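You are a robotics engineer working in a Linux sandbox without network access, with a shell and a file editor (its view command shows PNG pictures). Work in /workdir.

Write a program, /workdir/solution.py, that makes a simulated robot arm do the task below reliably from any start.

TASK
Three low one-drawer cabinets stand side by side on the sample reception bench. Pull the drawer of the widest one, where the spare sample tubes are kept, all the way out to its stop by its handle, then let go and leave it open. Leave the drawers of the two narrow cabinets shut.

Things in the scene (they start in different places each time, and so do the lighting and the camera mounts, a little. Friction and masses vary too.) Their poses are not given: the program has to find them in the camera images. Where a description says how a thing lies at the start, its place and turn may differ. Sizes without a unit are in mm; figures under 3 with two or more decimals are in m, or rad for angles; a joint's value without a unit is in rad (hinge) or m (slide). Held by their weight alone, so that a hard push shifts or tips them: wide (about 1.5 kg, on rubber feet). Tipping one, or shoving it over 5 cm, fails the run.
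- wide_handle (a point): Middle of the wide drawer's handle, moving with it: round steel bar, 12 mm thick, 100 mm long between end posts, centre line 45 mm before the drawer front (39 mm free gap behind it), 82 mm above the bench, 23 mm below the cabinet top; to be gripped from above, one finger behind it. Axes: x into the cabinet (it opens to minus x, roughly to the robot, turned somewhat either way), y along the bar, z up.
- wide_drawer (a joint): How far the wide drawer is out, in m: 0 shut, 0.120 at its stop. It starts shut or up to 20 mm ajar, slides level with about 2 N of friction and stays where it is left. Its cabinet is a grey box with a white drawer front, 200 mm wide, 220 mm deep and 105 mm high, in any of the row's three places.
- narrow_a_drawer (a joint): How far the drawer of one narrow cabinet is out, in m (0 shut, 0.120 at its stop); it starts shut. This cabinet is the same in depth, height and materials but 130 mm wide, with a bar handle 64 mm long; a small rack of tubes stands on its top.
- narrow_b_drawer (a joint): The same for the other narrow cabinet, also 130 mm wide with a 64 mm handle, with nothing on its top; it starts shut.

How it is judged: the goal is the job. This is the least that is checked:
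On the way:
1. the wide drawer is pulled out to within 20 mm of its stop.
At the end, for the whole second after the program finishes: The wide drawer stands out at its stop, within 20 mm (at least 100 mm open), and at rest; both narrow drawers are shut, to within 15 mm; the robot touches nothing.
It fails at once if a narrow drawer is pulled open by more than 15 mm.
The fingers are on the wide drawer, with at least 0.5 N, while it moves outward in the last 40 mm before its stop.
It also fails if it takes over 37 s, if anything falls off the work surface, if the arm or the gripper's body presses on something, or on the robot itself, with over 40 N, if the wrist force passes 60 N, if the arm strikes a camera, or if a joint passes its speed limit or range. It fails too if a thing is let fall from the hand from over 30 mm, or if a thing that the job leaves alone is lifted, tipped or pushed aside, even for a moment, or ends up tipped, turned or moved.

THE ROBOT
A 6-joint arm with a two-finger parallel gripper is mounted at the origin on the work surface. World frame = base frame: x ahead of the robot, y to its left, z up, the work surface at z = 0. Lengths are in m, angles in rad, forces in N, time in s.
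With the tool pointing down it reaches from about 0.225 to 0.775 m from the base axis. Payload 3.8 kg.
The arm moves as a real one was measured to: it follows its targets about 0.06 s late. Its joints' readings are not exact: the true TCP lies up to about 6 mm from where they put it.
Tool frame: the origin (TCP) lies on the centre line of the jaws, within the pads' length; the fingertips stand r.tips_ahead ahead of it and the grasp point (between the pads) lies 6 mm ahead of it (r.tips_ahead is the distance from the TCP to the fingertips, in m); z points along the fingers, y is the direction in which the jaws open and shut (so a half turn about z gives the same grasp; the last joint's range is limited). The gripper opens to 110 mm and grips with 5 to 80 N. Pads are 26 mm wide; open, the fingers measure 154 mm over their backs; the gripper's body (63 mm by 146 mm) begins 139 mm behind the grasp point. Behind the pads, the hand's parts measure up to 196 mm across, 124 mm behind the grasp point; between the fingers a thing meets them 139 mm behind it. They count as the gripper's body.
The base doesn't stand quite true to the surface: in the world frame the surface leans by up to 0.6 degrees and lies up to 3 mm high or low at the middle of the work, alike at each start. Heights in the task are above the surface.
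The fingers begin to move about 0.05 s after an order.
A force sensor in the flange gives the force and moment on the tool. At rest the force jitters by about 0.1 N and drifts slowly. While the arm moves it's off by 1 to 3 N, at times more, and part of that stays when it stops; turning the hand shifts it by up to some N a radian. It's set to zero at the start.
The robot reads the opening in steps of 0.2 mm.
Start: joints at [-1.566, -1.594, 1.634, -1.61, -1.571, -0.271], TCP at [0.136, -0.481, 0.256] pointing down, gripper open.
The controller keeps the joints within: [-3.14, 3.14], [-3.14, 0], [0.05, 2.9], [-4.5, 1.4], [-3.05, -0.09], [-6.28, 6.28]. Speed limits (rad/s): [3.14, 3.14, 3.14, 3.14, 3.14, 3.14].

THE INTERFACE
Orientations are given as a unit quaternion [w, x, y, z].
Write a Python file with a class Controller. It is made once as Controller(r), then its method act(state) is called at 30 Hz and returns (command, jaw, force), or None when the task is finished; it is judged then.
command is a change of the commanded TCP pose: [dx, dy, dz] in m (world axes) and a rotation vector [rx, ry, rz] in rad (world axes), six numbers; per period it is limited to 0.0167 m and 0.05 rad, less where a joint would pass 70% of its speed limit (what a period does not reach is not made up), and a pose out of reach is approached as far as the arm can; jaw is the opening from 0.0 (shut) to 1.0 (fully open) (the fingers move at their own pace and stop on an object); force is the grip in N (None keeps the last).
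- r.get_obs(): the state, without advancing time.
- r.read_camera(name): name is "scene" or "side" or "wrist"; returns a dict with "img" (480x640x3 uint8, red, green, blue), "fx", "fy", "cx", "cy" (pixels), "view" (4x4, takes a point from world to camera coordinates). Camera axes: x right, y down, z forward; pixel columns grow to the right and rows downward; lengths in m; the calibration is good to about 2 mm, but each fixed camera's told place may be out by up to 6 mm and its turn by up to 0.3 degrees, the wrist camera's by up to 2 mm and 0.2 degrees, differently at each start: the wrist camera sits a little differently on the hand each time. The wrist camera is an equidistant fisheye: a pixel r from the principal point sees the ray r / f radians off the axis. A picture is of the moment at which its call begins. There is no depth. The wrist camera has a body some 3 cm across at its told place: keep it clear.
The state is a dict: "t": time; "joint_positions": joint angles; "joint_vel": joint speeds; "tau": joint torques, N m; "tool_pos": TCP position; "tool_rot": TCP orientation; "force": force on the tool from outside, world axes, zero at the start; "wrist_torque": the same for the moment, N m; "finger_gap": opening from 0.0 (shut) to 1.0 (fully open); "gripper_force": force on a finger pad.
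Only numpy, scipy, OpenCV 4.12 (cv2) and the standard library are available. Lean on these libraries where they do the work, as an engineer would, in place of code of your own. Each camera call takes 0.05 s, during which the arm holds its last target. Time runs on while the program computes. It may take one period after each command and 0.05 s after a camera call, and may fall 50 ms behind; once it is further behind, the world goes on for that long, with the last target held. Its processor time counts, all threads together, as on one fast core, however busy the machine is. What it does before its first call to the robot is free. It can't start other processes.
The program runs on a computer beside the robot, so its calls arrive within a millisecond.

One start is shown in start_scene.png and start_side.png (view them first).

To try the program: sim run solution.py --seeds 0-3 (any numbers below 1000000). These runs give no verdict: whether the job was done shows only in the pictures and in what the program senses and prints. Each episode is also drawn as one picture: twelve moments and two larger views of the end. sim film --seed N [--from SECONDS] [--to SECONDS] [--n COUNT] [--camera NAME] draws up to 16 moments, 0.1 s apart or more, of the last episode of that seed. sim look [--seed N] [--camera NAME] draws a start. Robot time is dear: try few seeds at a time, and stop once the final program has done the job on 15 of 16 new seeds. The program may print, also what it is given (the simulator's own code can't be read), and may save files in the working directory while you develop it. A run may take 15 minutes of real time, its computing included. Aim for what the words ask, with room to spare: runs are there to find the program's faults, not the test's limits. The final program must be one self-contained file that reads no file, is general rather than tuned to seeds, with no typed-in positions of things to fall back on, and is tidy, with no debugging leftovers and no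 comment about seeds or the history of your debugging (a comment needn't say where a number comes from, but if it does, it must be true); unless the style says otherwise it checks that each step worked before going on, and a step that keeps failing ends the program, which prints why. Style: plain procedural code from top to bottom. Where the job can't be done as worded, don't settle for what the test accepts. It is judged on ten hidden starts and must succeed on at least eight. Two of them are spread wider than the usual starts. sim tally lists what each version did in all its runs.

View /workdir/start_scene.png

View /workdir/start_side.png

```bash
cd /workdir; ls -la; sim --help; sim run --help; sim look --help; sim film --help; nproc; python3 -c "import cv2,scipy,numpy;print(cv2.__version__,scipy.__version__,numpy.__version__)"
```

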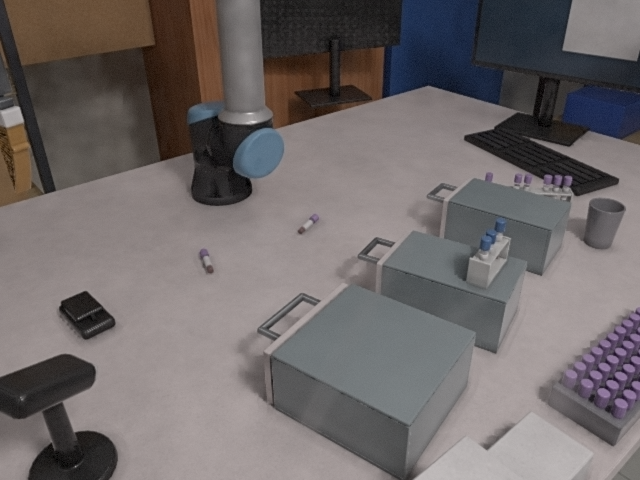

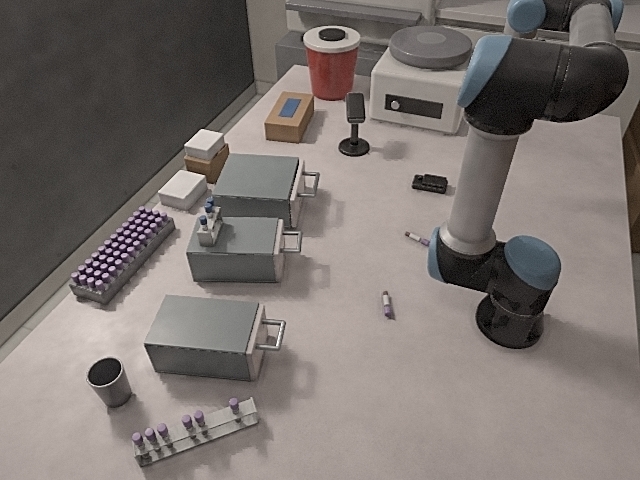

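```text
total 832
drwxr-xr-x  3 agent agent   4096 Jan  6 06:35 .
drwxr-xr-x 23 root  root    4096 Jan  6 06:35 ..
drwxr-xr-x  2 agent agent   4096 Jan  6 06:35 pics
-rw-r--r--  1 agent agent 394176 Jan  1  1970 start_scene.png
-rw-r--r--  1 agent agent 440102 Jan  1  1970 start_side.png
usage: sim [-h] {run,look,film,tally} ...

positional arguments:
  {run,look,film,tally}

options:
  -h, --help            show this help message and exit
usage: sim run [-h] [--seeds SEEDS] [--film] program

positional arguments:
  program

options:
  -h, --help     show this help message and exit
  --seeds SEEDS
  --film
usage: sim look [-h] [--seed SEED] [--camera CAMERA]

options:
  -h, --help       show this help message and exit
  --seed SEED
  --camera CAMERA
usage: sim film [-h] [--seed SEED] [--from START] [--to STOP] [--n N]
                [--camera CAMERA]

options:
  -h, --help       show this help message and exit
  --seed SEED
  --from START
  --to STOP
  --n N
  --camera CAMERA
4
4.12.0 1.16.1 2.3.5
```

```bash
cd /workdir; for s in 1 2 3 4 5 6; do sim look --seed $s --camera scene;  sim look --seed $s --camera side; done; sim look --seed 1 --camera wrist; ls pics
```

```text
picture: /workdir/pics/look_1.png
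picture: /workdir/pics/look_2.png
picture: /workdir/pics/look_3.png
picture: /workdir/pics/look_4.png
picture: /workdir/pics/look_5.png
picture: /workdir/pics/look_6.png
picture: /workdir/pics/look_7.png
picture: /workdir/pics/look_8.png
picture: /workdir/pics/look_9.png
picture: /workdir/pics/look_10.png
picture: /workdir/pics/look_11.png
picture: /workdir/pics/look_12.png
picture: /workdir/pics/look_13.png
look_1.png
look_10.png
look_11.png
look_12.png
look_13.png
look_2.png
look_3.png
look_4.png
look_5.png
look_6.png
look_7.png
look_8.png
look_9.png
```

```bash
cd /workdir; python3 -c "
import cv2,numpy as np
im=[cv2.imread(f'pics/look_{i}.png') for i in range(1,14)]
print([i.shape for i in im])
cv2.imwrite('m.png',np.vstack([np.hstack(im[i:i+4]) for i in (0,4,8)]))"
```

View /workdir/m.png

View /workdir/pics/look_13.png

```text
[(480, 640, 3), (480, 640, 3), (480, 640, 3), (480, 640, 3), (480, 640, 3), (480, 640, 3), (480, 640, 3), (480, 640, 3), (480, 640, 3), (480, 640, 3), (480, 640, 3), (480, 640, 3), (480, 640, 3)]
```

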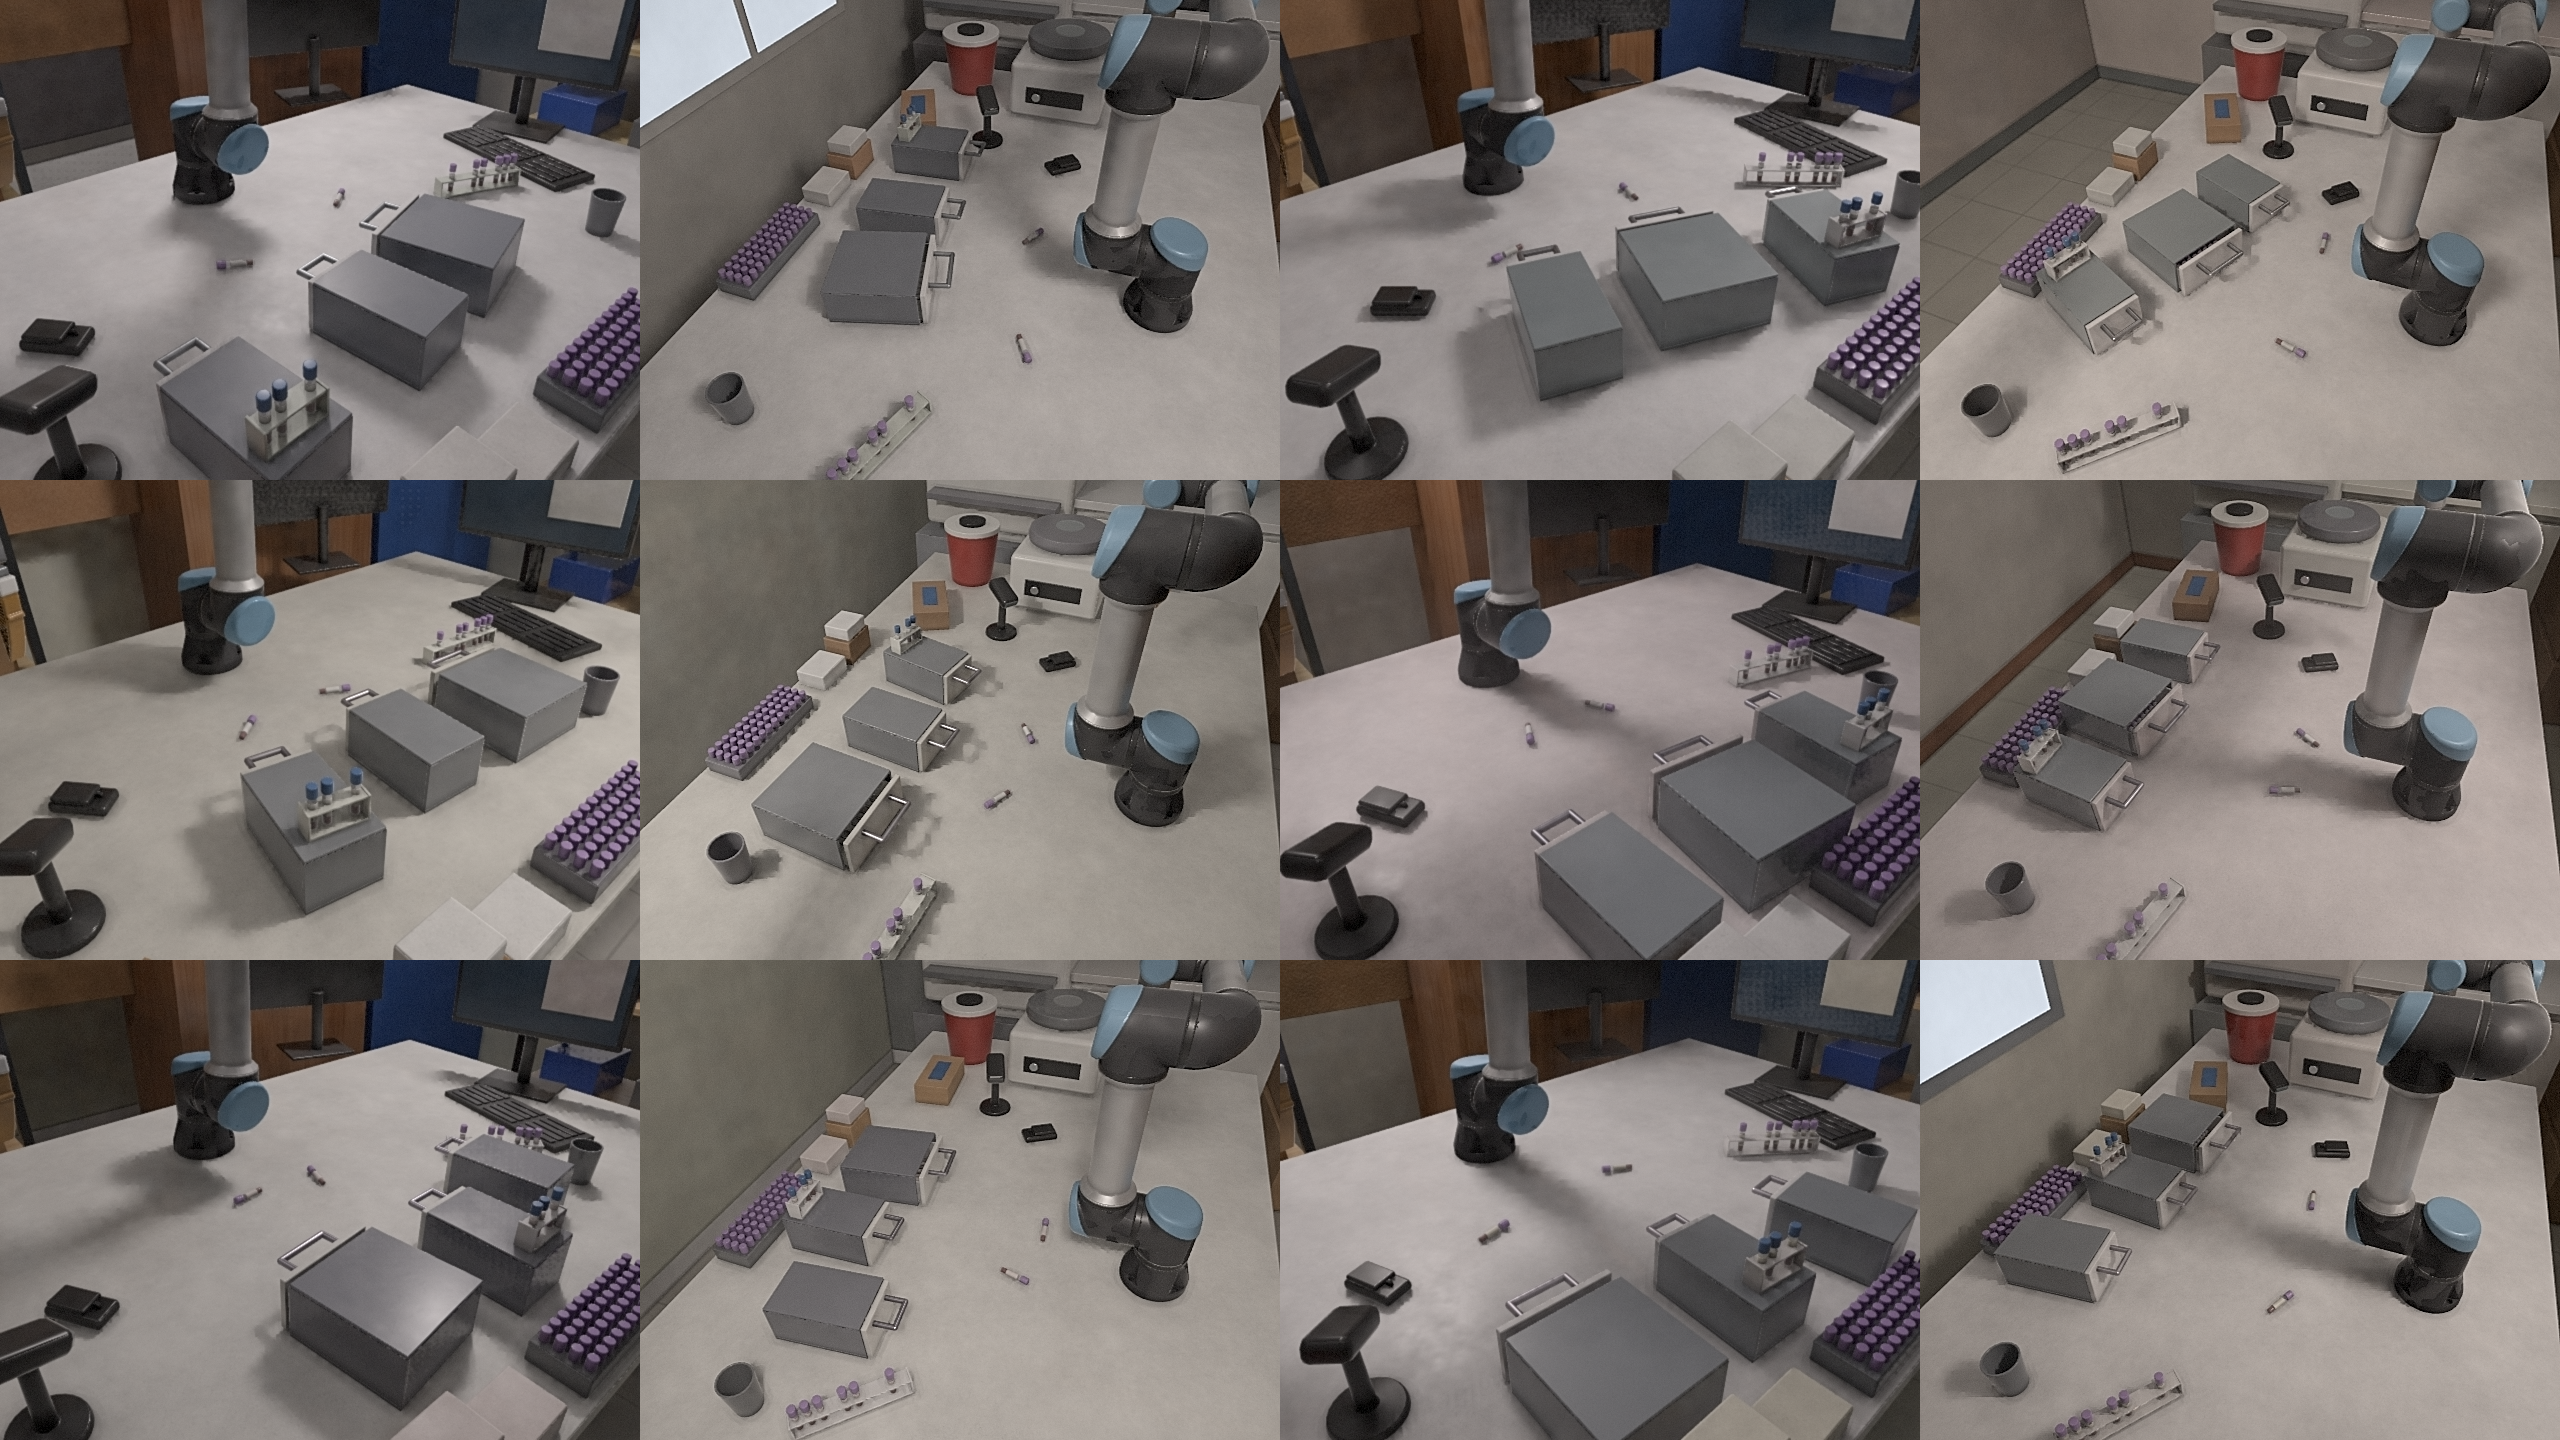

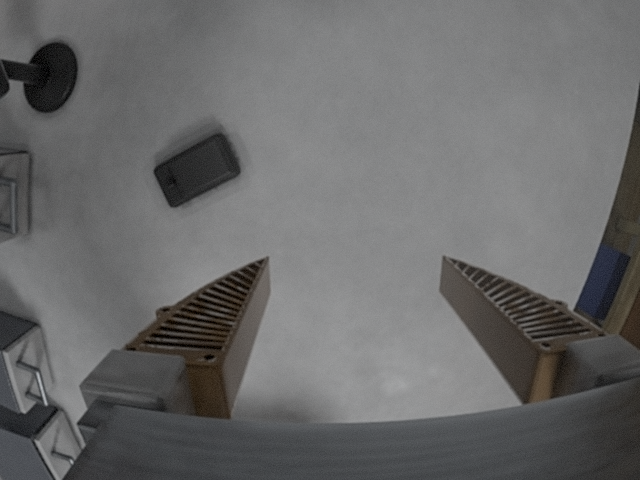

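```bash
cd /workdir; mkdir -p data; cat > probe.py <<'E'
import numpy as np, pickle
from scipy.spatial.transform import Rotation as R
np.set_printoptions(precision=4,suppress=True)
class Controller:
    def __init__(s,r):
        s.r=r
    def act(s,st):
        r=s.r
        print(st, r.tips_ahead, [a for a in dir(r) if a[0]!='_'])
        T=np.eye(4);T[:3,:3]=R.from_quat(st['tool_rot'],scalar_first=True).as_matrix();T[:3,3]=st['tool_pos']
        print(T)
        for n in ('scene','side','wrist'):
            c=r.read_camera(n)
            print(n,{k:v for k,v in c.items() if k not in('img','view')});print(np.linalg.inv(c['view']))
        print(np.linalg.inv(T)@np.linalg.inv(c['view']))
        return None
E
sim run probe.py --seeds 1
```

```text
seed 1: ran (1.45 s)
  peaks (forces smoothed over 0.04 s; joint_speed as a share of its limit): {'wrist_N': 0.03, 'joint_speed': 0.0}
  printed:
    {'t': 0.0, 'joint_positions': array([-1.5663, -1.5943,  1.6338, -1.6103, -1.5708, -0.2713]), 'joint_vel': array([-0.0004,  0.0002, -0.0022,  0.001 ,  0.0008,  0.0015]), 'tau': array([ -0.2156, -23.146 , -24.5439,  -2.8525,   0.0206,   0.0381]), 'tool_pos': array([ 0.1362, -0.4811,  0.2561]), 'tool_rot': array([-0.    ,  0.6032,  0.7976, -0.    ]), 'force': array([0., 0., 0.]), 'wrist_torque': array([0.0051, 0.0034, 0.0019]), 'gripper_force': 0.0, 'finger_gap': 1.0005882352941176} 0.025 ['Unreachable', 'get_obs', 'read_camera', 'tips_ahead']
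    [[-0.2723  0.9622 -0.      0.1362]
     [ 0.9622  0.2723 -0.     -0.4811]
     [-0.     -0.     -1.      0.2561]
     [ 0.      0.      0.      1.    ]]
    scene {'fx': 568.2988548633055, 'fy': 568.2988548633055, 'cx': 326.60992196360036, 'cy': 235.64549842230952}
    [[ 0.6779  0.3852 -0.6262  1.137 ]
     [ 0.7349 -0.3341  0.5901 -0.6485]
     [ 0.0181 -0.8602 -0.5096  0.6248]
     [ 0.      0.      0.      1.    ]]
    side {'fx': 509.4172985518571, 'fy': 509.4172985518571, 'cx': 328.7623276103872, 'cy': 234.6706794692056}
    [[-0.9418 -0.2123  0.2606  0.1352]
     [-0.3353  0.6474 -0.6844  0.8463]
     [-0.0234 -0.732  -0.6809  0.9355]
     [ 0.      0.      0.      1.    ]]
    wrist {'fx': 371.64829954431775, 'fy': 371.64829954431775, 'cx': 320.79485658259443, 'cy': 235.527974068973}
    [[-0.9619 -0.2656 -0.0644  0.18  ]
     [-0.2733  0.9347  0.2273 -0.55  ]
     [-0.0002  0.2362 -0.9717  0.4531]
     [ 0.      0.      0.      1.    ]]
    [[-0.001   0.9717  0.2362 -0.0782]
     [-1.     -0.001  -0.      0.0235]
     [ 0.0002 -0.2362  0.9717 -0.197 ]
     [ 0.      0.      0.      1.    ]]
1 run
```

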